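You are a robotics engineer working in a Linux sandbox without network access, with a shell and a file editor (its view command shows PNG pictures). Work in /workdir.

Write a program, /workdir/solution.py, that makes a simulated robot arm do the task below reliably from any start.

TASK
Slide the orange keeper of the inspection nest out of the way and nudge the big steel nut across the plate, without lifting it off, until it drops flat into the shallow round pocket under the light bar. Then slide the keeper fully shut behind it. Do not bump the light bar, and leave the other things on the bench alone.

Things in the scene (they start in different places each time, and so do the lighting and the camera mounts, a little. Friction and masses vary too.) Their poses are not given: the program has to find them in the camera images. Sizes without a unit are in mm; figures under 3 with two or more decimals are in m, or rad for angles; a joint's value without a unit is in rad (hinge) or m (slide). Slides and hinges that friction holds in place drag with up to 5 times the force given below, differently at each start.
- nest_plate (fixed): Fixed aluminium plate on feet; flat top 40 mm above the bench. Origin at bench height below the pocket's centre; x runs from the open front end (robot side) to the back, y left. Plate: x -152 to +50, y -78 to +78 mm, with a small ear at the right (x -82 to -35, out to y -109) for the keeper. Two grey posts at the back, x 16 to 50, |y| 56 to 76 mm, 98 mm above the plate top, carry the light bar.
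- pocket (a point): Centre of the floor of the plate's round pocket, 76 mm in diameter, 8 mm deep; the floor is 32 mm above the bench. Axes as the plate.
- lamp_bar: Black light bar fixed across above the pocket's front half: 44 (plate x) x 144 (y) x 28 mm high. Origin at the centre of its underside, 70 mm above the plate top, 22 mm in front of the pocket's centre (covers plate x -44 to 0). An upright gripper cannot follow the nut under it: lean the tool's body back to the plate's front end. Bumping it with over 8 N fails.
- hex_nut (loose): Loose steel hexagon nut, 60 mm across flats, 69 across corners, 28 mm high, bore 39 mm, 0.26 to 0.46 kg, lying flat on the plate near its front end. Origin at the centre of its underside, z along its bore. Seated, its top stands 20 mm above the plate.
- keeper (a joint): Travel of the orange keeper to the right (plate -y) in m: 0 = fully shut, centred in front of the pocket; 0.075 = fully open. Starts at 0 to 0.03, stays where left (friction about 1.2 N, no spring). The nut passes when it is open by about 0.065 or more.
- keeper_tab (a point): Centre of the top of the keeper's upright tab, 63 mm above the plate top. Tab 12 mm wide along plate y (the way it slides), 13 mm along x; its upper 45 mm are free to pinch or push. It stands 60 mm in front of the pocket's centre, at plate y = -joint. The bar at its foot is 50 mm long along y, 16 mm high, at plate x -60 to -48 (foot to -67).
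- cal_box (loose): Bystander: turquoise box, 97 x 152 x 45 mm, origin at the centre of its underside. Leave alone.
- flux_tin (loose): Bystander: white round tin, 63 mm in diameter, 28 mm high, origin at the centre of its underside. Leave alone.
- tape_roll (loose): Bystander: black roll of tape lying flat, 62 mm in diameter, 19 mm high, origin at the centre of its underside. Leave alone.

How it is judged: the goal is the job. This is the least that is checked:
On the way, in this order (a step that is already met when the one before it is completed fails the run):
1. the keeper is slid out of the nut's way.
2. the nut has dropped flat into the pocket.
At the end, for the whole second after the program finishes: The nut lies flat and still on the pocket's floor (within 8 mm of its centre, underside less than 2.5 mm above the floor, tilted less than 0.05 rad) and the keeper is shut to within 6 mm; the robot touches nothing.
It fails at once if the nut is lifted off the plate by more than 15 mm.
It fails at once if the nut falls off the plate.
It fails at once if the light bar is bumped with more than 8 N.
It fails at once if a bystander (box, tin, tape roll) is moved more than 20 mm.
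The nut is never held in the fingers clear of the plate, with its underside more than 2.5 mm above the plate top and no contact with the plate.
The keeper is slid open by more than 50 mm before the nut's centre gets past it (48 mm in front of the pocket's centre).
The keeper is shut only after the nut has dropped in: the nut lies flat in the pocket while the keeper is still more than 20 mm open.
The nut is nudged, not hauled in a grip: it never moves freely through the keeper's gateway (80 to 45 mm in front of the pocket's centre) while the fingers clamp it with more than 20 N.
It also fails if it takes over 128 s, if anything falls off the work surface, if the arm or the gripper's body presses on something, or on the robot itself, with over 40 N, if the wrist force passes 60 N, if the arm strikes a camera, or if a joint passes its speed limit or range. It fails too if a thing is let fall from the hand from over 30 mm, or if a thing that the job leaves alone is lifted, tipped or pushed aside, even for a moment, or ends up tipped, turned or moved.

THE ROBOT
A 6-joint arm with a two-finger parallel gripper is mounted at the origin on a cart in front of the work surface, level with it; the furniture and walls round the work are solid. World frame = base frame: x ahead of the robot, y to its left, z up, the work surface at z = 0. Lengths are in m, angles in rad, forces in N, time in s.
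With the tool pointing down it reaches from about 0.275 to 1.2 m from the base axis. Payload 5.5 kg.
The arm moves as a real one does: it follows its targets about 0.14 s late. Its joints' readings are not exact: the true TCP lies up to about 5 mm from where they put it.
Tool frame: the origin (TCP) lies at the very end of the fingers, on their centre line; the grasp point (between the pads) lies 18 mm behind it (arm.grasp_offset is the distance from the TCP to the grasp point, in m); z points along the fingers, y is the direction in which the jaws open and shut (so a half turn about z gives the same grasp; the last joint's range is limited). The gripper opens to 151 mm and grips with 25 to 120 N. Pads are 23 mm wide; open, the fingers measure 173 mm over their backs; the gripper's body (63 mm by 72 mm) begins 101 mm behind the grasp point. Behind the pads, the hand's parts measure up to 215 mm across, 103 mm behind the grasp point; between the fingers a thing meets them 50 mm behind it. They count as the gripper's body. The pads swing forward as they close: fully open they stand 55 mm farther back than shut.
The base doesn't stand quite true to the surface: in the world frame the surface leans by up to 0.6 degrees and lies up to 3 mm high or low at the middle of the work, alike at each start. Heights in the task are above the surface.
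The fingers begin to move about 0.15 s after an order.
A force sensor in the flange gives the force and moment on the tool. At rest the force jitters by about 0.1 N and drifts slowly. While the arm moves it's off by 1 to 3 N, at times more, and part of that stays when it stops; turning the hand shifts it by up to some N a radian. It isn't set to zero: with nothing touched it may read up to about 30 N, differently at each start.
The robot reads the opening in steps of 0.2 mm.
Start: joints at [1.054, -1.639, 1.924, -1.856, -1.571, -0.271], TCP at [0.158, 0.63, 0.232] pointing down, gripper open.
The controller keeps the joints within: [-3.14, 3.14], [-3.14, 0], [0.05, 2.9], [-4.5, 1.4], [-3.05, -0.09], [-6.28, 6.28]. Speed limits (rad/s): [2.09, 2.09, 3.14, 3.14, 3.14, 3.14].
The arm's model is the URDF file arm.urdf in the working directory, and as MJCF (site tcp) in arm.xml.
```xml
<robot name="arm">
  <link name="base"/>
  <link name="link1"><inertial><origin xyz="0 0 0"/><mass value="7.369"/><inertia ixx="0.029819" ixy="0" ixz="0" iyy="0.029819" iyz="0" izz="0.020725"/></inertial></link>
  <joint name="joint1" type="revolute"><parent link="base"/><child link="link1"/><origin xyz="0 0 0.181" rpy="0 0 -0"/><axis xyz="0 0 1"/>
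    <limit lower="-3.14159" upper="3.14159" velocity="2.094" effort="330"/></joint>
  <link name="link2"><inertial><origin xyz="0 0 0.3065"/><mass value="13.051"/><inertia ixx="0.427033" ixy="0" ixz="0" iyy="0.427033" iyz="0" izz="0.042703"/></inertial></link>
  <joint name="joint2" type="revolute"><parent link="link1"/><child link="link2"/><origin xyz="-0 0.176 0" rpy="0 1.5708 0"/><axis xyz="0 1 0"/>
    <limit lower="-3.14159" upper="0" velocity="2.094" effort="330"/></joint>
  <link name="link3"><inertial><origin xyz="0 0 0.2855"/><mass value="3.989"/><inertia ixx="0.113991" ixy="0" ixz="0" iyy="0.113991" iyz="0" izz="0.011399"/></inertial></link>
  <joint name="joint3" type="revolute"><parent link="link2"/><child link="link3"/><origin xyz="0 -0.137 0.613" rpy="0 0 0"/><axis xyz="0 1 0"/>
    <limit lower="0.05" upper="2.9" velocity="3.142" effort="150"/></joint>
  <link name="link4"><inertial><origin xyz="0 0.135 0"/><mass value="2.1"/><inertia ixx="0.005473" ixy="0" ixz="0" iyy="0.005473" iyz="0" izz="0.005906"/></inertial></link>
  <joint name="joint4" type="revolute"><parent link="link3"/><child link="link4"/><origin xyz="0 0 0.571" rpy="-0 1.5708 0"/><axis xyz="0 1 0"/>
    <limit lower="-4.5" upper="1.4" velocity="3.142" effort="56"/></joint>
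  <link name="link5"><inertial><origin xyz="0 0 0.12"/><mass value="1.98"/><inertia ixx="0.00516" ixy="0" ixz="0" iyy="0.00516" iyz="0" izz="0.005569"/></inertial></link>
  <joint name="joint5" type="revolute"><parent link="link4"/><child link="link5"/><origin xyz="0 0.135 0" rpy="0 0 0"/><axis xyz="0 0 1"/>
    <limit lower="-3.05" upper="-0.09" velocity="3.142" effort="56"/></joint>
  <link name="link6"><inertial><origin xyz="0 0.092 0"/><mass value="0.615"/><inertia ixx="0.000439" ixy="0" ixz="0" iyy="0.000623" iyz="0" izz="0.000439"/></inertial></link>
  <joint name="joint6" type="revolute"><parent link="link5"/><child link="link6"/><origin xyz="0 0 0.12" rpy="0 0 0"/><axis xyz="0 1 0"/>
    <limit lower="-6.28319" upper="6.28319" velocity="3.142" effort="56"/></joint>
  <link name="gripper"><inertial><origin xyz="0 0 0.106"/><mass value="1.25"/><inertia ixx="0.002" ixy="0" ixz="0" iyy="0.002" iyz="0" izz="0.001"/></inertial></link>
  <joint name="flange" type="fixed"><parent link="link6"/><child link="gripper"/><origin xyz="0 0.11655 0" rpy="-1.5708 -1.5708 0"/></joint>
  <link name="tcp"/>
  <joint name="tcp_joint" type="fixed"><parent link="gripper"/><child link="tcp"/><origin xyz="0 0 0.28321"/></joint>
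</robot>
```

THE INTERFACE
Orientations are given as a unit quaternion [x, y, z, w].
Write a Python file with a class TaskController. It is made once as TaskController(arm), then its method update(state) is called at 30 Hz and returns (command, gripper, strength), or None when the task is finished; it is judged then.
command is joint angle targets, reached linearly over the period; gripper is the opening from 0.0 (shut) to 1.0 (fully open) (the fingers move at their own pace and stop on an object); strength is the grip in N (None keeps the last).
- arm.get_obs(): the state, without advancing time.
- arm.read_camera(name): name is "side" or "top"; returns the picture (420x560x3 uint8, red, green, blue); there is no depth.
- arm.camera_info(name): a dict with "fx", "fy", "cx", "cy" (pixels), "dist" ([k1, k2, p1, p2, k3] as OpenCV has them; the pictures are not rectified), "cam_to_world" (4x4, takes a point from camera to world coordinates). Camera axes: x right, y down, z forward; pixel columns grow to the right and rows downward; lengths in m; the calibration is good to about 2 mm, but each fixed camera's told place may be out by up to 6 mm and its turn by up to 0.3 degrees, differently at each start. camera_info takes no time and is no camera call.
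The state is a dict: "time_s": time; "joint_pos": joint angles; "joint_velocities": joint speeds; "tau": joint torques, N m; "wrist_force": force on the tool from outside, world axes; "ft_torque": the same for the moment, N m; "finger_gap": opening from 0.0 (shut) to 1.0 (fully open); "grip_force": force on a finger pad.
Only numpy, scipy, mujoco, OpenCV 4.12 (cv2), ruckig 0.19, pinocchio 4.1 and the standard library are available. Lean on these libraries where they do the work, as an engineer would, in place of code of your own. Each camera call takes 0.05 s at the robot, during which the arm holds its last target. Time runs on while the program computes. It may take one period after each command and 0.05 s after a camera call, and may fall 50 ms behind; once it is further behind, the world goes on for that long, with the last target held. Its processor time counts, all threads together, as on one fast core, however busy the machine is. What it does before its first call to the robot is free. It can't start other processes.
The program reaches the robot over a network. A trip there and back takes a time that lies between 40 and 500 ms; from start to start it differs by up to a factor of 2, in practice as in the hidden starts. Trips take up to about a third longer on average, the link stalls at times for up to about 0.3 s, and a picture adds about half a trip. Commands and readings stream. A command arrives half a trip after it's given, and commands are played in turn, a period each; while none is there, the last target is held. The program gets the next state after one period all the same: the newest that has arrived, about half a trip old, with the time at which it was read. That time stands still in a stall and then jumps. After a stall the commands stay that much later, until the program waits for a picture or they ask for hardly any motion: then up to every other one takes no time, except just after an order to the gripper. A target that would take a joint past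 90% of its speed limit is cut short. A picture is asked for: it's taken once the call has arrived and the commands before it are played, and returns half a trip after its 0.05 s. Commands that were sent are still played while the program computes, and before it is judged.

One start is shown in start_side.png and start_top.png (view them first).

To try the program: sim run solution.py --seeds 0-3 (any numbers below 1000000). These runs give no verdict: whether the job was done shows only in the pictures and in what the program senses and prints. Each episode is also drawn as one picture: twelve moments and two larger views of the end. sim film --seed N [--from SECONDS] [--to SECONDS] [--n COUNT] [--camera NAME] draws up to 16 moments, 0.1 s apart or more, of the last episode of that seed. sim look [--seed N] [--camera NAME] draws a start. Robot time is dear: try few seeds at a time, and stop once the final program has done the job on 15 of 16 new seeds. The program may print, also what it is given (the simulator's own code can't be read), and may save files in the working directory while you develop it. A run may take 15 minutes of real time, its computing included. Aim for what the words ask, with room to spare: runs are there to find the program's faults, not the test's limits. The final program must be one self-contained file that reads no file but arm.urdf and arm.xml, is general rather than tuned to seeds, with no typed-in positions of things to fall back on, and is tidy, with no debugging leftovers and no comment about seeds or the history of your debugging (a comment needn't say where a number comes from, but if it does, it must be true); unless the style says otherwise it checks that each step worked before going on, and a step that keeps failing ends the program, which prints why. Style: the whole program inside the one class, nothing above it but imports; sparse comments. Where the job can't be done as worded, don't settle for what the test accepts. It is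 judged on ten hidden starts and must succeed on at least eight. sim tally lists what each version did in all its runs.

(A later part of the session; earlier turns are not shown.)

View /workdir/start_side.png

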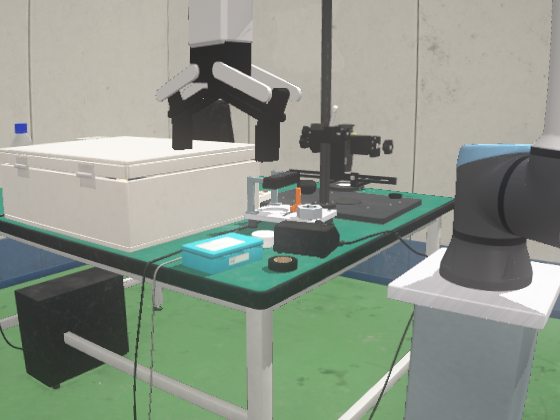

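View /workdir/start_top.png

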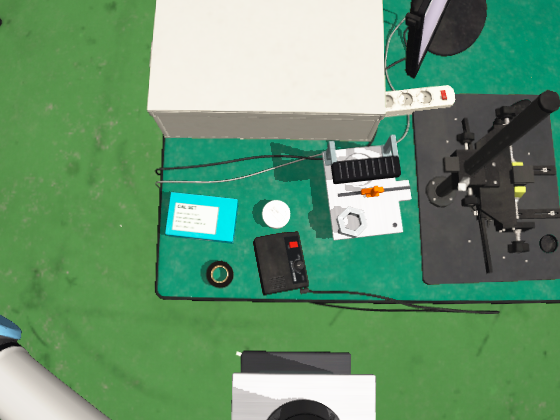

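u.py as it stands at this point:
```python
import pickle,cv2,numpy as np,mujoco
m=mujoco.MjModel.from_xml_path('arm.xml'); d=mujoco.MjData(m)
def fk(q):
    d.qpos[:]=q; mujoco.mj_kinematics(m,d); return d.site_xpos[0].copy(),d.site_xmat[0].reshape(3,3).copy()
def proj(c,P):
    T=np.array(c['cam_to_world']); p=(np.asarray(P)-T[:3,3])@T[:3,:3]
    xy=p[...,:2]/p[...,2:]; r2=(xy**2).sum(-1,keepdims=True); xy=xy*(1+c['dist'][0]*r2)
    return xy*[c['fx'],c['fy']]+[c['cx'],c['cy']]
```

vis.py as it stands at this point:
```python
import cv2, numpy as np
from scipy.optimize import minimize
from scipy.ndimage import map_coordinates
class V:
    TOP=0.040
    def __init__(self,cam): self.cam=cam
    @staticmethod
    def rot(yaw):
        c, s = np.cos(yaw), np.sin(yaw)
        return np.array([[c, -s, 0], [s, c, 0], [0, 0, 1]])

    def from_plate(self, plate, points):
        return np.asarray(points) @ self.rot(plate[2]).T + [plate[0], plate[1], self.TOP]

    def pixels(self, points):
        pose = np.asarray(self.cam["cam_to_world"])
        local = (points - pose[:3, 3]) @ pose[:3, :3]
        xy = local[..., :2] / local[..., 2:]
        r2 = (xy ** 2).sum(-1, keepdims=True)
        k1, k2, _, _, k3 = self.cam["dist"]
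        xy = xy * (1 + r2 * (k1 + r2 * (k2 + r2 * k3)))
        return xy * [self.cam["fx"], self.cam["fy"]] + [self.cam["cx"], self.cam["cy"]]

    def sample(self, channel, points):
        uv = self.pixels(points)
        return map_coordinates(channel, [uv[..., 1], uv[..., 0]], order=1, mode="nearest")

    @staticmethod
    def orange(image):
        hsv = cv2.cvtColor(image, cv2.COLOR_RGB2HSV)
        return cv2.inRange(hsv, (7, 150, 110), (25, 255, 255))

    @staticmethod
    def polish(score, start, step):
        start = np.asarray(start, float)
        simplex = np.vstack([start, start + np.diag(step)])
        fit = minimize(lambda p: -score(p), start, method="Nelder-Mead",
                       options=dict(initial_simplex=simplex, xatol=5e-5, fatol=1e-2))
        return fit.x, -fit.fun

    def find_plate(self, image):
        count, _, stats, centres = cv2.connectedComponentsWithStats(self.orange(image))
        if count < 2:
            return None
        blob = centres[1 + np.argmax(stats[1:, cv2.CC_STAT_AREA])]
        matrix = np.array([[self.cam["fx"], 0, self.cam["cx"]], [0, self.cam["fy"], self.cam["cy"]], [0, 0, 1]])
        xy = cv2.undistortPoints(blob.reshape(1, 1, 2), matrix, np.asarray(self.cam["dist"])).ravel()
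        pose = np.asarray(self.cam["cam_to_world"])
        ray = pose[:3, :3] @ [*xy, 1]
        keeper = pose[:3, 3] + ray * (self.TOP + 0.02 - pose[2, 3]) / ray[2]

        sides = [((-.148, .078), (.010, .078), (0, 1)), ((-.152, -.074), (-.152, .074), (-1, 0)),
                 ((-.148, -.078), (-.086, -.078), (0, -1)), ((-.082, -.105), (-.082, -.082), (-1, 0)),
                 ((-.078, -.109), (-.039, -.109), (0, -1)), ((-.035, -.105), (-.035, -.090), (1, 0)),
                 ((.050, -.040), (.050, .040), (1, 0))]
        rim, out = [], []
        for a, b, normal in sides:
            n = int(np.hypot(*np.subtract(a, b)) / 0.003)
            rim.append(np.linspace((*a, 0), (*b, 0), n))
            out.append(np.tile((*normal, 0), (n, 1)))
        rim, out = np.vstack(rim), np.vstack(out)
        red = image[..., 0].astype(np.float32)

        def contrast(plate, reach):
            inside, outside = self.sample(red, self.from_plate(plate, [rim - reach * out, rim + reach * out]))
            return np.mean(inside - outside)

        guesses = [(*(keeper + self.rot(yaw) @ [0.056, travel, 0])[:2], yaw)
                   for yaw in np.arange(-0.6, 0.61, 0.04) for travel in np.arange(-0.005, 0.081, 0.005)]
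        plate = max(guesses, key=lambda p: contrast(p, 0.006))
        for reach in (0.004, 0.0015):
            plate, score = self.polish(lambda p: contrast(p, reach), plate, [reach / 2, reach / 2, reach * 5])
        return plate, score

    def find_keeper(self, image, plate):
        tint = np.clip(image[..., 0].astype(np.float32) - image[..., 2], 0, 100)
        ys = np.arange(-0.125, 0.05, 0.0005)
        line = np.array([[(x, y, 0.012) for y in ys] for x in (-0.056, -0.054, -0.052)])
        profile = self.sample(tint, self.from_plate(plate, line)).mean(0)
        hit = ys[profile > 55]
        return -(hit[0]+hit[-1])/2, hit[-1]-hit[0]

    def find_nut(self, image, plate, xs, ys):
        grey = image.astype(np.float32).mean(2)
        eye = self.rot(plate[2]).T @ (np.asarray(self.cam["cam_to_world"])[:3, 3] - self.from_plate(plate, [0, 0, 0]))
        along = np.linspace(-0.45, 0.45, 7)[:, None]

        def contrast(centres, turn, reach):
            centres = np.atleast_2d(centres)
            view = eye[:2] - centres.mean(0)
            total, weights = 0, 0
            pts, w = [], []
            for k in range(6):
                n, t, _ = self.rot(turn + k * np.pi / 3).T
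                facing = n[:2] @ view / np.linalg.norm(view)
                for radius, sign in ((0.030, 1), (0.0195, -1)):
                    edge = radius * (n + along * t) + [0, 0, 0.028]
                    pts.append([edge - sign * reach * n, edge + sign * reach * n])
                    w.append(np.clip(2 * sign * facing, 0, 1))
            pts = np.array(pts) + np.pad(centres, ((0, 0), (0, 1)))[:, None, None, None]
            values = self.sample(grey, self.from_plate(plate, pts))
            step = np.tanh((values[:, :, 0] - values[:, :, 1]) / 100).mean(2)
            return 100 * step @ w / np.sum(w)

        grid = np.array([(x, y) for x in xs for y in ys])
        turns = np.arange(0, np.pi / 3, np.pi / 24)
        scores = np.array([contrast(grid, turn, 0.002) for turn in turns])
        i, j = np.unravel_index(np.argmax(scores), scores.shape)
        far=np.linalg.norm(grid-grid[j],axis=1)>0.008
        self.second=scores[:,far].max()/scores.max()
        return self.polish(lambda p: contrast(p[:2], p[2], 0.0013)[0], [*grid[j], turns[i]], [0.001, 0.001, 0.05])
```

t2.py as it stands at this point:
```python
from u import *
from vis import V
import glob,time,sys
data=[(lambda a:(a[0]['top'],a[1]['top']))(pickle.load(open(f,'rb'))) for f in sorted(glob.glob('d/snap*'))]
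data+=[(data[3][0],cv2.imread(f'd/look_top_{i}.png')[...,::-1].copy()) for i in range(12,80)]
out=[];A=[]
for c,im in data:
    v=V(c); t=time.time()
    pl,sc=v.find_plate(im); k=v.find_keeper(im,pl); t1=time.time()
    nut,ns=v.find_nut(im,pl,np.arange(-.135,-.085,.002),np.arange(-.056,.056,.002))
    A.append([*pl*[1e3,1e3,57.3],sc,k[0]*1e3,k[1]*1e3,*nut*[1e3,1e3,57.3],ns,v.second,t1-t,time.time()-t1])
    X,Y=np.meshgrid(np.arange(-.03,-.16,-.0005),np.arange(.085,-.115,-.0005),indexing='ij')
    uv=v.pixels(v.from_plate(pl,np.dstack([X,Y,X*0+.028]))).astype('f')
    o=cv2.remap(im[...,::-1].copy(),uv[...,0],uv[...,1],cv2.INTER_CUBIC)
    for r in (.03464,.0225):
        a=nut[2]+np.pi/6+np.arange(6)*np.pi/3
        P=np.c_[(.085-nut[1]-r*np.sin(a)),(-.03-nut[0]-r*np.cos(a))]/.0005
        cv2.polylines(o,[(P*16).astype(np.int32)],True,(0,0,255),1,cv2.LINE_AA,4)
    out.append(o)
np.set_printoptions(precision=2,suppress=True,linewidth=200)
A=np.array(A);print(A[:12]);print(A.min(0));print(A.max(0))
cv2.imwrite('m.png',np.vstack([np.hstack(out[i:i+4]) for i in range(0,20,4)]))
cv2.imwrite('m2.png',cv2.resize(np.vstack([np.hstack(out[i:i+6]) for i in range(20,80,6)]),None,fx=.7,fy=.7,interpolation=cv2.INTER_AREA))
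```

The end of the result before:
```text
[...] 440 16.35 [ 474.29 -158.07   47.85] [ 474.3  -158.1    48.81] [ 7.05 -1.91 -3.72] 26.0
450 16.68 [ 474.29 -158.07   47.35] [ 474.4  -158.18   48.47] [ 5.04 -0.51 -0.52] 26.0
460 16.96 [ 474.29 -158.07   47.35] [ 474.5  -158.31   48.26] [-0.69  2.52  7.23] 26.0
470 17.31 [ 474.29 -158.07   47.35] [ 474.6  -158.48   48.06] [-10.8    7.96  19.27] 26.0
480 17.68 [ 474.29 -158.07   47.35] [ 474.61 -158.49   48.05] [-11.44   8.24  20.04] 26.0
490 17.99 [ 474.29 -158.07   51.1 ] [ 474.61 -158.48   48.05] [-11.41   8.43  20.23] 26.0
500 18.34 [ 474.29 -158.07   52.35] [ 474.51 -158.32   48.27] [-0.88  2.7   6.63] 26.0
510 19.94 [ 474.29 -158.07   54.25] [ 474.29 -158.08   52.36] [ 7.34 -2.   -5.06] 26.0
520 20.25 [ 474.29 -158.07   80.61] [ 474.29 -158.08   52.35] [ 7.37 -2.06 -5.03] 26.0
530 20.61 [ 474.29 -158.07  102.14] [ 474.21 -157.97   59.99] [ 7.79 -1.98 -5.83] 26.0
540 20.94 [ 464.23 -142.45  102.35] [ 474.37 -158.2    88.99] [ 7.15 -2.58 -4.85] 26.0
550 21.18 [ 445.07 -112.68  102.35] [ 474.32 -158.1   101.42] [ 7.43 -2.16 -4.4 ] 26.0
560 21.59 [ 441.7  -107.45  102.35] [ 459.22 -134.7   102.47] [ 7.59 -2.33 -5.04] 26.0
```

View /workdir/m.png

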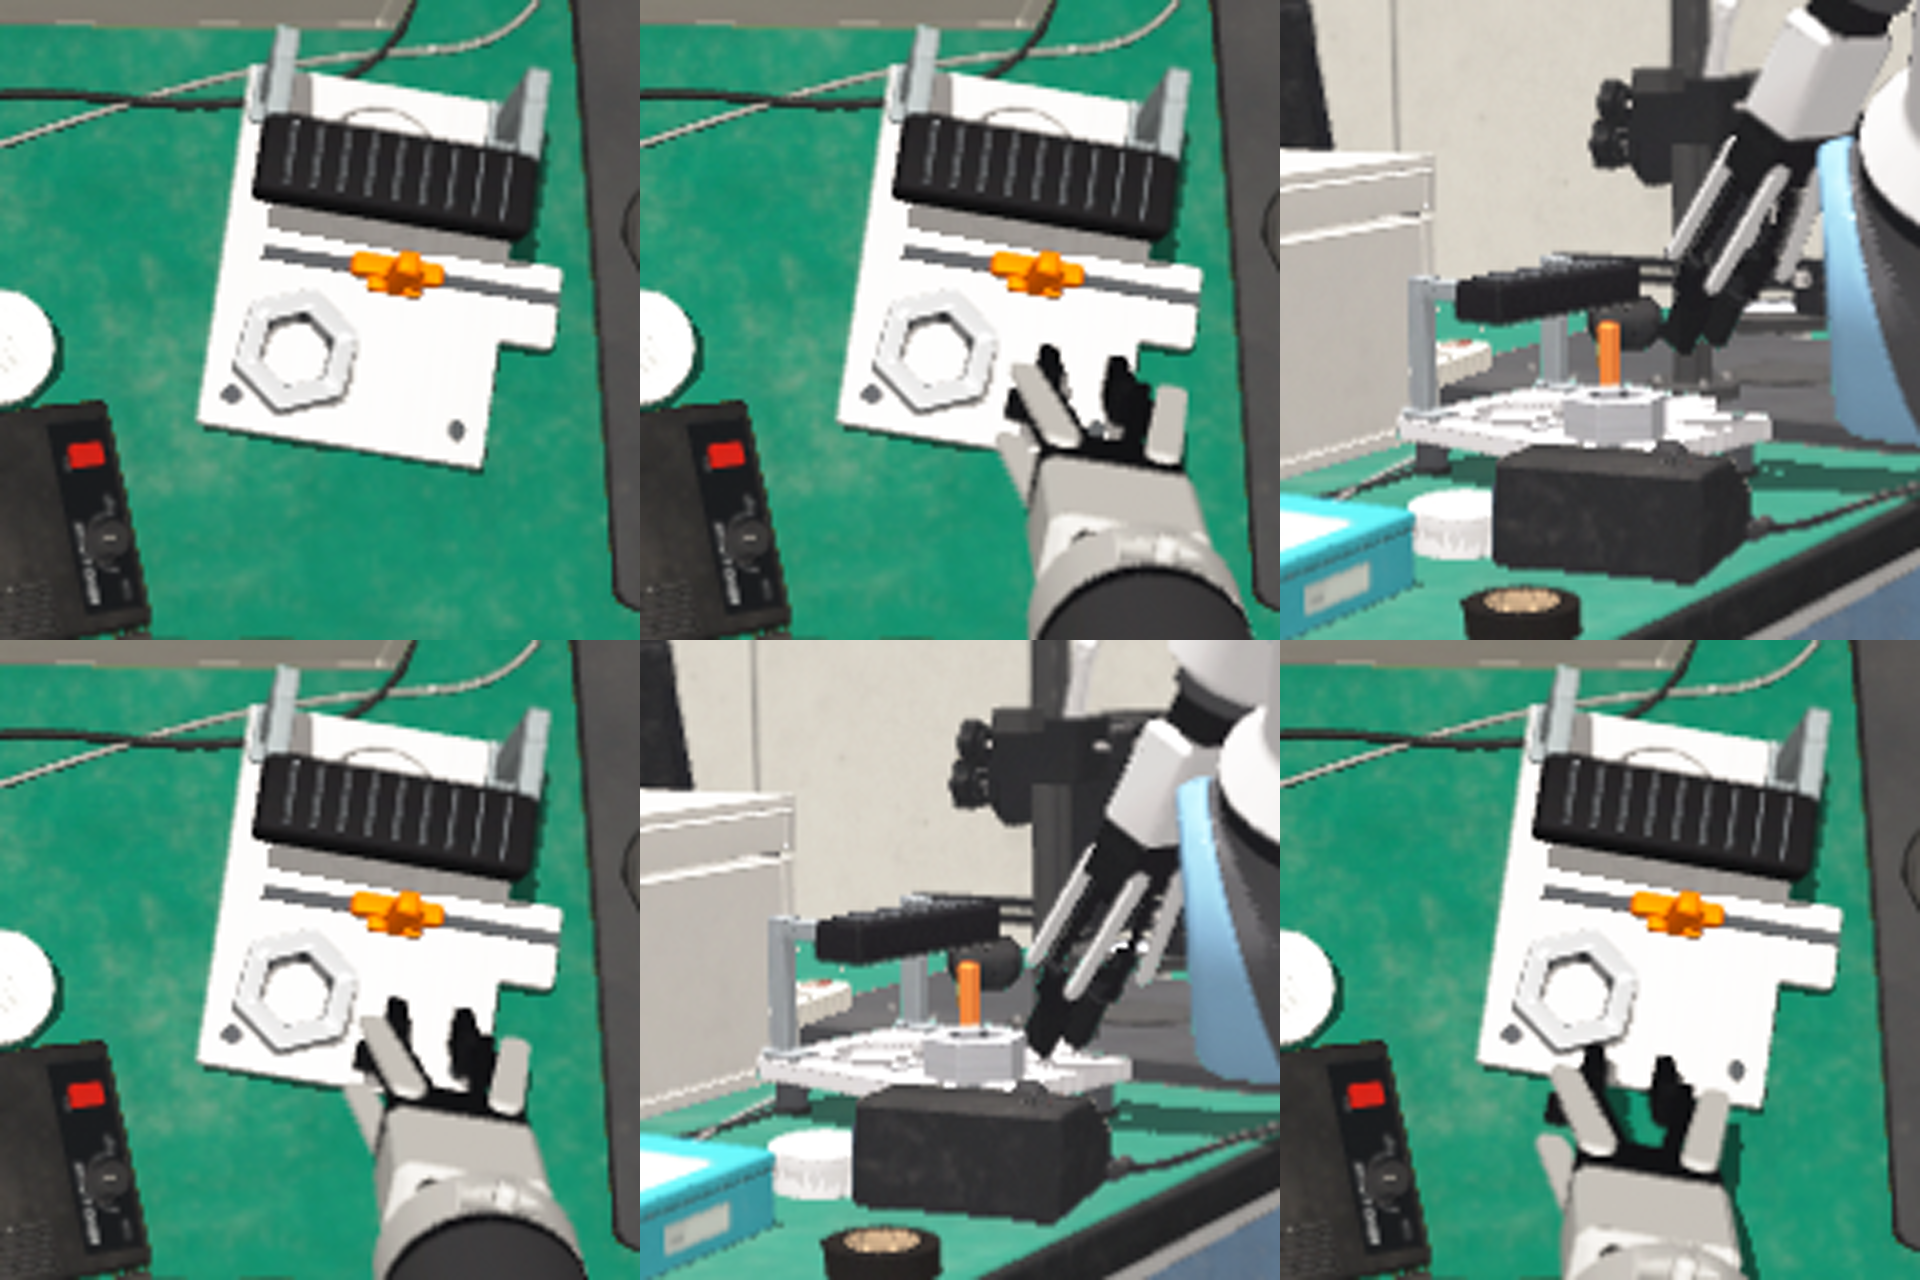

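```bash
cd /workdir; cat > solution.py <<'E'
import cv2
import mujoco
import numpy as np
from ruckig import InputParameter, Ruckig, Trajectory
from scipy.ndimage import map_coordinates
from scipy.optimize import minimize
from scipy.spatial.transform import Rotation


class TaskController:
    """Opens the keeper, nudges the nut home with the fingers as a fork, shuts the keeper.

    Positions are in the plate frame: origin on the plate top above the pocket's centre.
    A hand pose is (x, y, z, lean, heading, gap), where x, y, z is the "tip": the point
    midway between the leading bottom edges of the two pads.
    """

    DT = 1 / 30
    TIME_LIMIT = 124.0
    PLATE_TOP = 0.040
    NUT_HEIGHT, NUT_APOTHEM, BORE_APOTHEM = 0.028, 0.030, 0.0195
    TAB_WIDTH = 0.012
    PAD_WIDTH, PAD_THICKNESS, MAX_GAP, FINGER_LINK = 0.023, 0.011, 0.151, 0.080
    NARROW, WIDE = 0.024, 0.048
    LEAN, DEEP_LEAN, LEAST_DEEP_LEAN = np.radians([30, 44, 33])
    ELBOW_LIMIT = 2.86
    TRAVEL_Z = 0.050
    STAGE_X, GATE_X = -0.082, -0.062

    def __init__(self, arm):
        self.arm = arm
        self.model = mujoco.MjModel.from_xml_path("arm.xml")
        self.data = mujoco.MjData(self.model)
        self.cameras = {name: arm.camera_info(name) for name in ("top", "side")}
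        self.plate = None
        self.offset = np.zeros(3)  # where the arm must aim, minus where the camera sees the spot
        self.state = self.q = self.pose = None
        self.opening = 1.0
        self.steps = self.job()

    def update(self, state):
        self.state = state
        try:
            if state["time_s"] > self.TIME_LIMIT:
                raise RuntimeError("out of time")
            next(self.steps)
        except StopIteration:
            return None
        except RuntimeError as error:
            print(f"Stopped: {error}")
            return None
        return self.q, self.opening, 25.0

    # The job

    def job(self):
        self.q = np.array(self.state["joint_pos"])
        nut, travel = self.survey()
        yield from self.register_hand(nut)
        yield from self.slide_keeper(travel, 0.073, 0.004)
        nut = yield from self.line_up_nut(nut)
        yield from self.seat_nut(nut)
        travel = self.find_keeper((yield from self.look()))
        yield from self.slide_keeper(travel, 0.001, 0.003)
        yield from self.move(x=-0.13, z=0.12, speed=0.15)
        yield from self.wait(0.3)
        print("Done: the nut is seated and the keeper is shut.")

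    def survey(self):
        for retries_left in (2, 1, 0):
            image = self.arm.read_camera("top")
            try:
                self.plate = self.find_plate(image)
                return self.find_nut(image, (-0.114, 0), (0.021, 0.054)), self.find_keeper(image)
            except RuntimeError:
                if not retries_left:
                    raise

    def register_hand(self, nut):
        """Ties the arm to the camera: x and y from the fingertips' image, z by touching the nut."""
        side = -1 if nut[1] > -0.005 else 1
        yield from self.swing_to(np.array([-0.105, 0.045 * side, 0.15, self.LEAN, 0, self.NARROW]))
        for x in (-0.105, -0.120, -0.095):
            yield from self.move(x=x, z=0.055, speed=0.15)
            seen = self.find_tip((yield from self.look()))
            if seen is not None:
                break
        else:
            raise RuntimeError("cannot see the fingertips")
        sight = self.eye("top") - seen
        self.shift_offset(self.pose[:3] - seen)

        yield from self.move(x=nut[0] + 0.005, y=nut[1])
        level = self.NUT_HEIGHT + self.PAD_WIDTH * np.sin(self.pose[3])
        yield from self.move(z=level + 0.010, speed=0.02)
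        yield from self.wait(0.8)
        touched = yield from self.feel(3.0, z=level - 0.010, speed=0.001)
        if touched is None:
            raise RuntimeError("did not feel the nut's top")
        # A height error also displaced the fingertips' image along the line of sight.
        self.shift_offset(sight / sight[2] * (touched[2] - level))
        yield from self.move(z=self.TRAVEL_Z, limit=np.inf)

    def slide_keeper(self, travel, goal, tolerance):
        """Straddles the tab and pushes it sideways with the inside of one finger."""
        aim = goal
        for _ in range(3):
            slack = np.sign(goal - travel) * (self.NARROW - self.TAB_WIDTH) / 2
            yield from self.move(x=-0.085, y=-travel, z=self.TRAVEL_Z, lean=self.LEAN, heading=0, gap=self.NARROW)
            yield from self.move(x=-0.051, speed=0.04)
            yield from self.move(y=-(aim + slack - 0.5 * slack), speed=0.03)
            yield from self.feel(14.0, y=-(aim + slack), speed=0.003)
            yield from self.move(y=self.pose[1] + slack / 2, limit=np.inf)
            yield from self.move(x=-0.095)
            travel = self.find_keeper((yield from self.look()))
            if abs(travel - goal) < tolerance:
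                return
            aim += np.clip(goal - travel, -0.003, 0.003)
        raise RuntimeError(f"the keeper stays at {travel * 1000:.0f} mm instead of {goal * 1000:.0f} mm")

    def line_up_nut(self, nut):
        """Brings the nut onto the plate's centre line, short of the keeper."""
        for pushes_left in (2, 1, 0):
            if abs(nut[1]) < 0.005:
                return nut
            if not pushes_left:
                raise RuntimeError("cannot line the nut up with the gateway")
            goal = np.array([max(self.STAGE_X, nut[0] + 0.008), 0])
            way = goal - nut[:2]
            heading = np.arctan2(way[1], way[0]) / 2
            yield from self.engage(nut, heading, self.WIDE)
            yield from self.move(*(self.pose[:2] + way), speed=0.02, limit=12.0)
            yield from self.move(*(self.pose[:2] - 0.025 * self.turn(heading)[:2, 0]))
            yield from self.move(x=self.pose[0] - 0.005, y=0, z=self.pose[2] + 0.003, lean=self.LEAN, heading=0)
            nut = self.find_nut((yield from self.look()), goal, (0.015, 0.021))

    def seat_nut(self, nut):
        yield from self.engage(nut, 0, self.NARROW)
        gate = np.array([max(self.GATE_X, nut[0] + 0.005), 0])
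        yield from self.move(*(self.pose[:2] + gate - nut[:2]), speed=0.02, limit=12.0)
        contact = self.pose[:2].copy()
        yield from self.move(x=contact[0] - 0.008)
        nut = self.find_nut((yield from self.look()), gate, (0.009, 0.012))
        home = contact - nut[:2]  # the tip's place with the nut on the pocket's centre

        lean = self.reachable(np.array([*home, 0.02, self.DEEP_LEAN, 0, self.NARROW]))[3]
        if lean < self.LEAST_DEEP_LEAN:
            raise RuntimeError("the arm cannot lean far enough to pass under the light bar")
        z = self.PAD_WIDTH * np.sin(lean) + 0.003
        yield from self.move(x=contact[0], z=z, lean=lean, speed=0.02, limit=12.0)
        for beyond, sideways in ((0.002, 0), (0.004, 0.003), (0.004, -0.003)):
            yield from self.move(home[0] - 0.020, home[1] + sideways, z, lean, speed=0.02, limit=12.0)
            yield from self.move(x=home[0] - 0.006, lean=lean, speed=0.008, limit=12.0)
            yield from self.feel(7.0, x=home[0] + beyond, lean=lean, speed=0.0015)
            yield from self.move(x=home[0] - 0.015, speed=0.02, limit=np.inf)
            yield from self.move(x=-0.105)
            if self.is_seated((yield from self.look("side"))):
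                return
        raise RuntimeError("the nut does not drop flat into the pocket")

    def engage(self, nut, heading, gap):
        """Brings the fork up to the nut so that both fingers meet it together."""
        across = np.arange(-0.006, 0.0061, 0.00025)
        normals = nut[2] - heading + np.arange(6) * np.pi / 3
        normals = normals[np.cos(normals) < -0.05]
        finger = np.linspace(gap / 2, gap / 2 + self.PAD_THICKNESS, 23)
        ys = across[:, None, None] + np.array([finger, -finger])
        depths = ((self.NUT_APOTHEM - ys[..., None] * np.sin(normals)) / -np.cos(normals)).min(3).max(2)
        best = np.argmin(np.ptp(depths, axis=1) + 0.25 * np.abs(across))
        axes = self.turn(heading)[:2, :2]
        contact = nut[:2] + axes @ [-depths[best].max(), across[best]]
        behind = nut[:2] + axes @ [-0.044, across[best]]
        yield from self.move(*behind, lean=self.LEAN, heading=heading, gap=gap)
        yield from self.move(z=self.PAD_WIDTH * np.sin(self.LEAN) + 0.005, speed=0.04)
        yield from self.move(*contact, speed=0.025, limit=12.0)

    # Motion

    @staticmethod
    def turn(angle):
        c, s = np.cos(angle), np.sin(angle)
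        return np.array([[c, -s, 0], [s, c, 0], [0, 0, 1]])

    def to_world(self, points, plate=None):
        x, y, yaw = self.plate if plate is None else plate
        return np.asarray(points) @ self.turn(yaw).T + [x, y, self.PLATE_TOP]

    def to_plate(self, point):
        return (point - self.to_world([0, 0, 0])) @ self.turn(self.plate[2])

    def shift_offset(self, change):
        self.offset += change
        self.pose[:3] -= change

    @staticmethod
    def tool_axes(lean, heading):
        return Rotation.from_euler("ZY", [heading, -lean]).as_matrix() * [1, -1, -1]

    def tip_in_tool(self, gap):
        return np.array([self.PAD_WIDTH / 2, 0, np.sqrt(self.FINGER_LINK ** 2 - gap ** 2 / 4) - self.FINGER_LINK])

    def forward(self, q):
        self.data.qpos[:] = q
        mujoco.mj_kinematics(self.model, self.data)
        site = self.data.site("tcp")
        return site.xpos.copy(), site.xmat.reshape(3, 3).copy()

    def inverse(self, pose):
        axes = self.tool_axes(pose[3], pose[4] + self.plate[2])
        tcp = self.to_world(pose[:3] + self.offset) - axes @ self.tip_in_tool(pose[5])
        q, jacobian = self.q.copy(), np.zeros((6, 6))
        for _ in range(60):
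            position, rotation = self.forward(q)
            error = np.r_[tcp - position, Rotation.from_matrix(axes @ rotation.T).as_rotvec()]
            if np.abs(error).max() < 1e-6:
                return q
            mujoco.mj_comPos(self.model, self.data)
            mujoco.mj_jacSite(self.model, self.data, jacobian[:3], jacobian[3:], self.data.site("tcp").id)
            step = np.linalg.solve(jacobian.T @ jacobian + 1e-6 * np.eye(6), jacobian.T @ error)
            q += step * min(1, 0.2 / np.abs(step).max())
        return None

    def reachable(self, pose):
        """The pose with as much of its lean as the folded elbow allows."""
        pose = pose.copy()
        while pose[3] > 0:
            q = self.inverse(pose)
            if q is not None and q[2] < self.ELBOW_LIMIT:
                return pose
            pose[3] -= 0.01
        raise RuntimeError("the nest is out of reach")

    def ramp(self, duration, rise):
        """Fractions of a rest-to-rest move, one per period, at no more than 1 / duration per second."""
        speed = 1 / max(duration, 0.05)
        limits, trajectory = InputParameter(1), Trajectory(1)
        limits.target_position = [1.0]
        limits.max_velocity, limits.max_acceleration, limits.max_jerk = [speed], [speed / rise], [3 * speed / rise ** 2]
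        Ruckig(1).calculate(limits, trajectory)
        times = np.linspace(0, trajectory.duration, int(trajectory.duration / self.DT) + 2)[1:]
        return [trajectory.at_time(t)[0][0] for t in times]

    def swing_to(self, pose):
        self.pose = self.reachable(pose)
        self.opening = pose[5] / self.MAX_GAP
        start, goal = self.q, self.inverse(self.pose)
        for share in self.ramp(np.abs(goal - start).max() / 0.9, 0.6):
            self.q = start + share * (goal - start)
            yield

    def tool_force(self):
        return self.state["wrist_force"] @ self.forward(self.state["joint_pos"])[1]

    def feel(self, limit, x=None, y=None, z=None, lean=None, heading=None, gap=None, speed=0.08):
        """Moves straight; if the force changes by `limit`, stops and returns where the tip was then."""
        start = self.pose.copy()
        wanted = (x, y, z, lean, heading, gap)
        goal = self.reachable(np.array([old if new is None else new for old, new in zip(start, wanted)]))
        self.opening = goal[5] / self.MAX_GAP
        duration = max(np.linalg.norm(goal[:3] - start[:3]) / speed, np.abs(goal[3:5] - start[3:5]).max() / 0.35)
        zero = self.tool_force()
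        for share in self.ramp(duration, 0.2):
            if np.linalg.norm(self.tool_force() - zero) > limit:
                position, rotation = self.forward(self.state["joint_pos"])
                return self.to_plate(position + rotation @ self.tip_in_tool(self.pose[5])) - self.offset
            self.pose = start + share * (goal - start)
            q = self.inverse(self.pose)
            if q is None:
                raise RuntimeError("the path leaves the arm's reach")
            self.q = q
            yield
        return None

    def move(self, *args, limit=25.0, **kwargs):
        start = self.pose.copy()
        blocked = yield from self.feel(limit, *args, **kwargs)
        if blocked is not None:
            yield from self.feel(np.inf, *start)
            raise RuntimeError(f"the hand was blocked at {np.round(blocked * 1000)} mm on the plate")

    def wait(self, seconds):
        for _ in range(round(seconds / self.DT)):
            yield

    def look(self, camera="top"):
        yield from self.wait(0.3)
        return self.arm.read_camera(camera)

    # Vision

    def eye(self, camera):
        return self.to_plate(np.asarray(self.cameras[camera]["cam_to_world"])[:3, 3])

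    def pixels(self, points, camera="top", plate=None):
        info = self.cameras[camera]
        pose = np.asarray(info["cam_to_world"])
        local = (self.to_world(points, plate) - pose[:3, 3]) @ pose[:3, :3]
        u, v = local[..., 0] / local[..., 2], local[..., 1] / local[..., 2]
        k1, k2, p1, p2, k3 = info["dist"]
        r2 = u * u + v * v
        radial = 1 + r2 * (k1 + r2 * (k2 + r2 * k3))
        return np.array([info["fy"] * (v * radial + p1 * (r2 + 2 * v * v) + 2 * p2 * u * v) + info["cy"],
                         info["fx"] * (u * radial + p2 * (r2 + 2 * u * u) + 2 * p1 * u * v) + info["cx"]])

    def sample(self, channel, points, camera="top", plate=None):
        return map_coordinates(channel, self.pixels(points, camera, plate), order=1, mode="nearest")

    @staticmethod
    def polish(score, start, steps):
        simplex = np.vstack([start, start + np.diag(steps)])
        fit = minimize(lambda p: -score(p), start, method="Nelder-Mead",
                       options={"initial_simplex": simplex, "xatol": 1e-4, "fatol": 1e-2})
        return fit.x, -fit.fun

    @staticmethod
    def grid(centre, reach, step):
        xs, ys = (c + np.arange(-r, r + step / 2, step) for c, r in zip(centre, reach))
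        return np.array([(x, y, 0) for x in xs for y in ys])

    def find_plate(self, image):
        """World (x, y, yaw) of the plate, from its bright outline around the orange keeper."""
        orange = cv2.inRange(cv2.cvtColor(image, cv2.COLOR_RGB2HSV), (7, 150, 110), (25, 255, 255))
        count, _, stats, centres = cv2.connectedComponentsWithStats(orange)
        if count < 2:
            raise RuntimeError("cannot see the keeper")
        blob = centres[1 + np.argmax(stats[1:, cv2.CC_STAT_AREA])]
        info = self.cameras["top"]
        lens = np.array([[info["fx"], 0, info["cx"]], [0, info["fy"], info["cy"]], [0, 0, 1]])
        pose = np.asarray(info["cam_to_world"])
        ray = pose[:3, :3] @ [*cv2.undistortPoints(blob.reshape(1, 1, 2), lens, np.asarray(info["dist"])).ravel(), 1]
        keeper = pose[:3, 3] + ray * (self.PLATE_TOP + 0.02 - pose[2, 3]) / ray[2]

        edges = [((-148, 78), (10, 78), (0, 1)), ((-152, -74), (-152, 74), (-1, 0)),
                 ((-148, -78), (-86, -78), (0, -1)), ((-82, -105), (-82, -82), (-1, 0)),
                 ((-78, -109), (-39, -109), (0, -1)), ((-35, -105), (-35, -90), (1, 0)),
                 ((50, -40), (50, 40), (1, 0))]
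        rim, outward = [], []
        for a, b, normal in edges:
            n = int(np.hypot(*np.subtract(a, b)) / 3)
            rim.append(np.linspace((*a, 0), (*b, 0), n) / 1000)
            outward.append(np.tile((*normal, 0), (n, 1)))
        rim, outward = np.vstack(rim), np.vstack(outward)
        red = image[..., 0].astype(np.float32)

        def contrast(plate, reach):
            inside, outside = self.sample(red, [rim - reach * outward, rim + reach * outward], plate=plate)
            return np.mean(inside - outside)

        guesses = [np.array([*(keeper + self.turn(yaw) @ [0.056, travel, 0])[:2], yaw])
                   for yaw in np.arange(-0.6, 0.61, 0.04) for travel in np.arange(-0.005, 0.041, 0.005)]
        plate = max(guesses, key=lambda p: contrast(p, 0.006))
        for reach in (0.004, 0.0015):
            plate, score = self.polish(lambda p: contrast(p, reach), plate, [reach / 2, reach / 2, reach * 5])
        if score < 35:
            raise RuntimeError("cannot make out the plate")
        return plate

    def find_keeper(self, image):
        """The keeper's travel, from the two ends of its orange bar."""
        colour = image.astype(np.float32)
        ys = np.arange(-0.115, 0.04, 0.00025)
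        line = [[(x, y, 0.014) for y in ys] for x in (-0.056, -0.054, -0.052)]
        tint = self.sample(colour[..., 0] - colour[..., 2], line).mean(0)
        bar = ys[tint > max(30, 0.35 * tint.max())]
        if len(bar) == 0 or abs(np.ptp(bar) - 0.050) > 0.006:
            raise RuntimeError("cannot make out the keeper")
        return -(bar[0] + bar[-1]) / 2

    def find_nut(self, image, near, reach):
        """The nut's (x, y, turn): the side faces that the camera sees are darker than its top."""
        shade = np.log(image.astype(np.float32).mean(2) + 10)
        view = self.eye("top")[:2] - near
        along = np.linspace(-0.45, 0.45, 6)[:, None]

        def contrast(centres, angle, spread):
            pairs, weights = [], []
            for k in range(6):
                normal, tangent, _ = self.turn(angle + k * np.pi / 3).T
                facing = normal[:2] @ view / np.linalg.norm(view)
                radius = self.NUT_APOTHEM if facing > 0 else self.BORE_APOTHEM
                edge = radius * (normal + along * tangent) + [0, 0, self.NUT_HEIGHT]
                step = np.sign(facing) * spread * normal
                pairs.append([edge - step, edge + step])
                weights.append(min(2 * abs(facing), 1))
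            values = self.sample(shade, np.array(pairs) + centres[:, None, None, None])
            return np.tanh((values[:, :, 0] - values[:, :, 1]) / 0.3).mean(2) @ weights / sum(weights)

        centres, angles = self.grid(near, reach, 0.002), np.arange(0, np.pi / 3, np.pi / 24)
        scores = np.array([contrast(centres, angle, 0.002) for angle in angles])
        i, j = np.unravel_index(np.argmax(scores), scores.shape)
        nut, score = self.polish(lambda p: contrast(np.array([[p[0], p[1], 0]]), p[2], 0.0012)[0],
                                 np.array([*centres[j, :2], angles[i]]), [0.001, 0.001, 0.05])
        if score < 0.3:
            raise RuntimeError("cannot make out the nut")
        return nut

    def find_tip(self, image):
        """Where the camera sees the tip, from the outline of the black pads; None if it does not."""
        tip, eye, gap = self.pose[:3], self.eye("top"), self.pose[5]
        axes = self.tool_axes(*self.pose[3:5])
        rim, outward = [], []
        for side in (1, -1):
            corners = tip + np.array([(x, side * y, z) for x in (0, -self.PAD_WIDTH) for z in (0, -0.036)
                                      for y in (gap / 2, gap / 2 + self.PAD_THICKNESS)]) @ axes.T
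            flat = eye + (corners - eye) * (tip[2] - eye[2]) / (corners[:, 2:] - eye[2])
            hull = flat[cv2.convexHull(flat[:, :2].astype(np.float32), returnPoints=False).ravel()]
            for a, b in zip(hull, np.roll(hull, -1, 0)):
                length = np.linalg.norm(b - a)
                for point in np.linspace(a, b, int(length / 0.001) + 2)[1:-1]:
                    if point[0] > tip[0] - 0.009:
                        rim.append(point)
                        outward.append(np.cross(b - a, [0, 0, 1]) / length)
        rim, outward = np.array(rim), np.array(outward)
        green = image[..., 1].astype(np.float32)

        def contrast(channel, shifts, spread):
            values = self.sample(channel, np.array([rim + spread * outward, rim - spread * outward]) + shifts[:, None, None])
            return (values[:, 0] - values[:, 1]).mean(1)

        shifts = self.grid((0, 0), (0.02, 0.02), 0.001)
        scores = contrast(np.minimum(green, 120), shifts, 0.0025)
        if scores.max() < 35:
            return None
        shift, _ = self.polish(lambda p: contrast(green, np.array([[*p, 0]]), 0.0015)[0],
                               shifts[np.argmax(scores), :2], [0.0007, 0.0007])
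        return tip + [*shift, 0]

    def is_seated(self, image):
        return True
E
cat > mkdev.py <<'E'
s=open('solution.py').read()
s+='''

import pickle, time
Base=TaskController
class TaskController(Base):
    def __init__(s,arm):
        s.log=[];s.shots=[];s.ev=[]
        class A:
            camera_info=staticmethod(arm.camera_info)
            @staticmethod
            def read_camera(n):
                im=arm.read_camera(n); s.shots.append((n,im,None if s.pose is None else s.pose.copy(),s.offset.copy(),s.state['time_s'])); return im
        super().__init__(A)
        for n in ('find_plate','find_nut','find_keeper','find_tip','is_seated'):
            def w(*a,f=getattr(s,n),n=n):
                r=f(*a); print('%.1f'%s.state['time_s'],n,r if r is None or n=='is_seated' else np.round(np.array(r)*1e3,1)); return r
            setattr(s,n,w)
    def feel(s,limit,*a,**k):
        i=len(s.log); r=yield from super().feel(limit,*a,**k)
        s.ev.append((i,len(s.log),limit,s.pose.copy(),r))
        if r is not None: print('%.1f'%s.state['time_s'],'felt',limit,np.round(r*1e3,1),np.round(s.pose*1e3,1))
        return r
    def update(s,st):
        r=super().update(st)
        if r is None:
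            s.arm.read_camera('top');s.arm.read_camera('side')
            f='d/run_%d_%d.pkl'%(s.plate[0]*1e4,-s.plate[1]*1e4)
            print(f,'offset',np.round(s.offset*1e3,1),'qmax',max(l[1][2] for l in s.log))
            pickle.dump(dict(cams=s.cameras,plate=s.plate,shots=s.shots,log=s.log,ev=s.ev),open(f,'wb'))
        else: s.log.append((st,s.q.copy(),s.pose.copy(),s.tool_force()))
        return r
'''
open('dev.py','w').write(s)
E
cat > t5.py <<'E'
from u import *
import glob,time
from solution import TaskController as T
def mk(info):
    class A: camera_info=staticmethod(lambda n:info[n])
    return T(A)
np.set_printoptions(precision=2,suppress=True,linewidth=200)
if __name__=='__main__':
    info,sh,log,pl=pickle.load(open('d/p3.pkl','rb'))
    c=mk(info); c.plate=pl; out=[]
    for n,im,q,g in sh[1:]:
        if n!='top': continue
        p,R=fk(q); c.pose=np.r_[c.to_plate(p+R@c.tip_in_tool(.026)),.52,0,.026]; c.pose[2]-=.004
        t=time.time(); s=c.find_tip(im); print((s-c.pose[:3])*1e3,time.time()-t)
        X,Y=np.meshgrid(np.arange(.015,-.035,-.0001),np.arange(.035,-.035,-.0001),indexing='ij')
        uv=c.pixels(s+np.dstack([X,Y,X*0])).astype('f'); o=cv2.remap(im[...,::-1].copy(),uv[1],uv[0],cv2.INTER_CUBIC)
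        for a in(350-240,350+130): cv2.rectangle(o,(a,150),(a+110,250),(0,0,255))
        out.append(o)
    cv2.imwrite('m.png',np.hstack(out))
    data=[(lambda a:(a[0],a[1]['top']))(pickle.load(open(f,'rb'))) for f in sorted(glob.glob('d/snap*'))]
    data+=[(data[3][0],cv2.imread(f'd/look_top_{i}.png')[...,::-1].copy()) for i in range(12,80)]
    from vis import V
    for i,(info,im) in enumerate(data):
        c=mk(info); t=time.time(); c.plate=c.find_plate(im); P=c.polish; sc=[]
        c.polish=lambda *a:(lambda r:(sc.append(r[1]),r)[1])(P(*a))
        nut=c.find_nut(im,(-.114,0),(.021,.054)); k=c.find_keeper(im); t=time.time()-t
        v=V(info['top']); n2,_=v.find_nut(im,c.plate,np.arange(-.135,-.085,.003),np.arange(-.056,.056,.003))
        if i<6 or sc[0]<.65 or np.abs(nut-n2)[:2].max()>.001: print(i,nut*[1e3,1e3,57.3],n2*[1e3,1e3,57.3],round(sc[0],2),round(k*1e3,1),round(t,2))
E
python t5.py
```

View /workdir/m.png

```text
[2.83 3.6  0.  ] 0.10644221305847168
[2.87 3.54 0.  ] 0.08016037940979004
[2.83 3.5  0.  ] 0.07761812210083008
0 [-108.45   32.69   22.5 ] [-108.41   32.92   21.62] 0.7 16.5 0.46
1 [-120.56   -5.17   57.12] [-120.54   -5.28   56.87] 0.85 22.0 0.45
2 [-112.61   18.07   19.84] [-112.55   18.29   20.45] 0.75 8.0 0.46
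3 [-116.75   -5.84   31.05] [-116.75   -6.08   31.09] 0.82 16.5 0.47
4 [-112.31   -9.29    0.78] [-112.19   -9.45   -0.31] 0.97 25.9 0.45
5 [-106.46   11.25   -3.85] [-106.33   11.27   -1.93] 0.92 20.5 0.48
18 [-104.99    8.01   31.78] [-105.76    7.03   28.39] 0.44 12.5 0.46
19 [-116.37   18.02   15.11] [-116.28   18.11   15.01] 0.65 7.7 0.47
20 [-114.36  -33.45   55.11] [-114.34  -33.61   53.61] 0.6 20.5 0.47
21 [-112.33   37.8    41.31] [-111.86   39.13   50.6 ] 0.58 27.0 0.47
22 [-114.54   38.8    -1.19] [-113.51   38.99   -1.75] 0.5 0.7 0.48
23 [-111.06   27.48   18.2 ] [-110.71   27.39   18.08] 0.51 20.0 0.49
26 [-107.29    5.03    2.5 ] [-106.99    4.75   -0.66] 0.54 15.9 0.48
33 [-111.01  -10.16   16.1 ] [-111.03  -10.25   15.22] 0.63 5.2 0.33
36 [-109.59    1.79   17.81] [-109.49    1.37   16.88] 0.6 6.5 0.46
37 [-116.05   -4.25   23.82] [-116.1    -4.79   26.27] 0.62 4.9 0.48
39 [-111.73   23.92   25.15] [-111.72   23.99   24.96] 0.55 27.4 0.51
45 [-112.26   21.43   34.6 ] [-111.09   21.47   34.74] 0.64 11.6 0.42
48 [-111.13   29.7     9.58] [-111.3    28.18    7.68] 0.55 21.4 0.45
50 [-117.23   10.9    20.26] [-117.1    10.44   24.04] 0.51 11.1 0.4
52 [-111.68   37.79    4.6 ] [-111.61   37.6     5.61] 0.56 6.1 0.43
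57 [-113.44  -26.84   21.  ] [-113.63  -26.77   26.43] 0.59 8.1 0.48
58 [-107.98  -28.12   51.26] [-107.86  -28.27   51.96] 0.63 15.0 0.46
62 [-109.34   34.72   14.38] [-109.28   34.7    14.31] 0.65 24.1 0.5
66 [-114.76   27.39   39.59] [-114.86   27.     39.46] 0.58 12.4 0.49
67 [-111.62   -3.75    8.85] [-111.54   -4.07    7.41] 0.64 2.0 0.46
68 [-105.61   16.22   11.18] [-105.09   16.38   12.41] 0.51 16.6 0.45
70 [-108.04   -3.18    0.15] [-123.71   29.17   -2.4 ] 0.38 22.4 0.48
72 [-109.62  -14.36   17.93] [-109.58  -14.56   18.01] 0.62 7.9 0.51
77 [-116.94   -8.05   34.46] [-117.     -8.29   32.89] 0.6 9.7 0.46
79 [-118.28  -29.58   16.01] [-118.26  -29.73   14.27] 0.61 2.6 0.55
```

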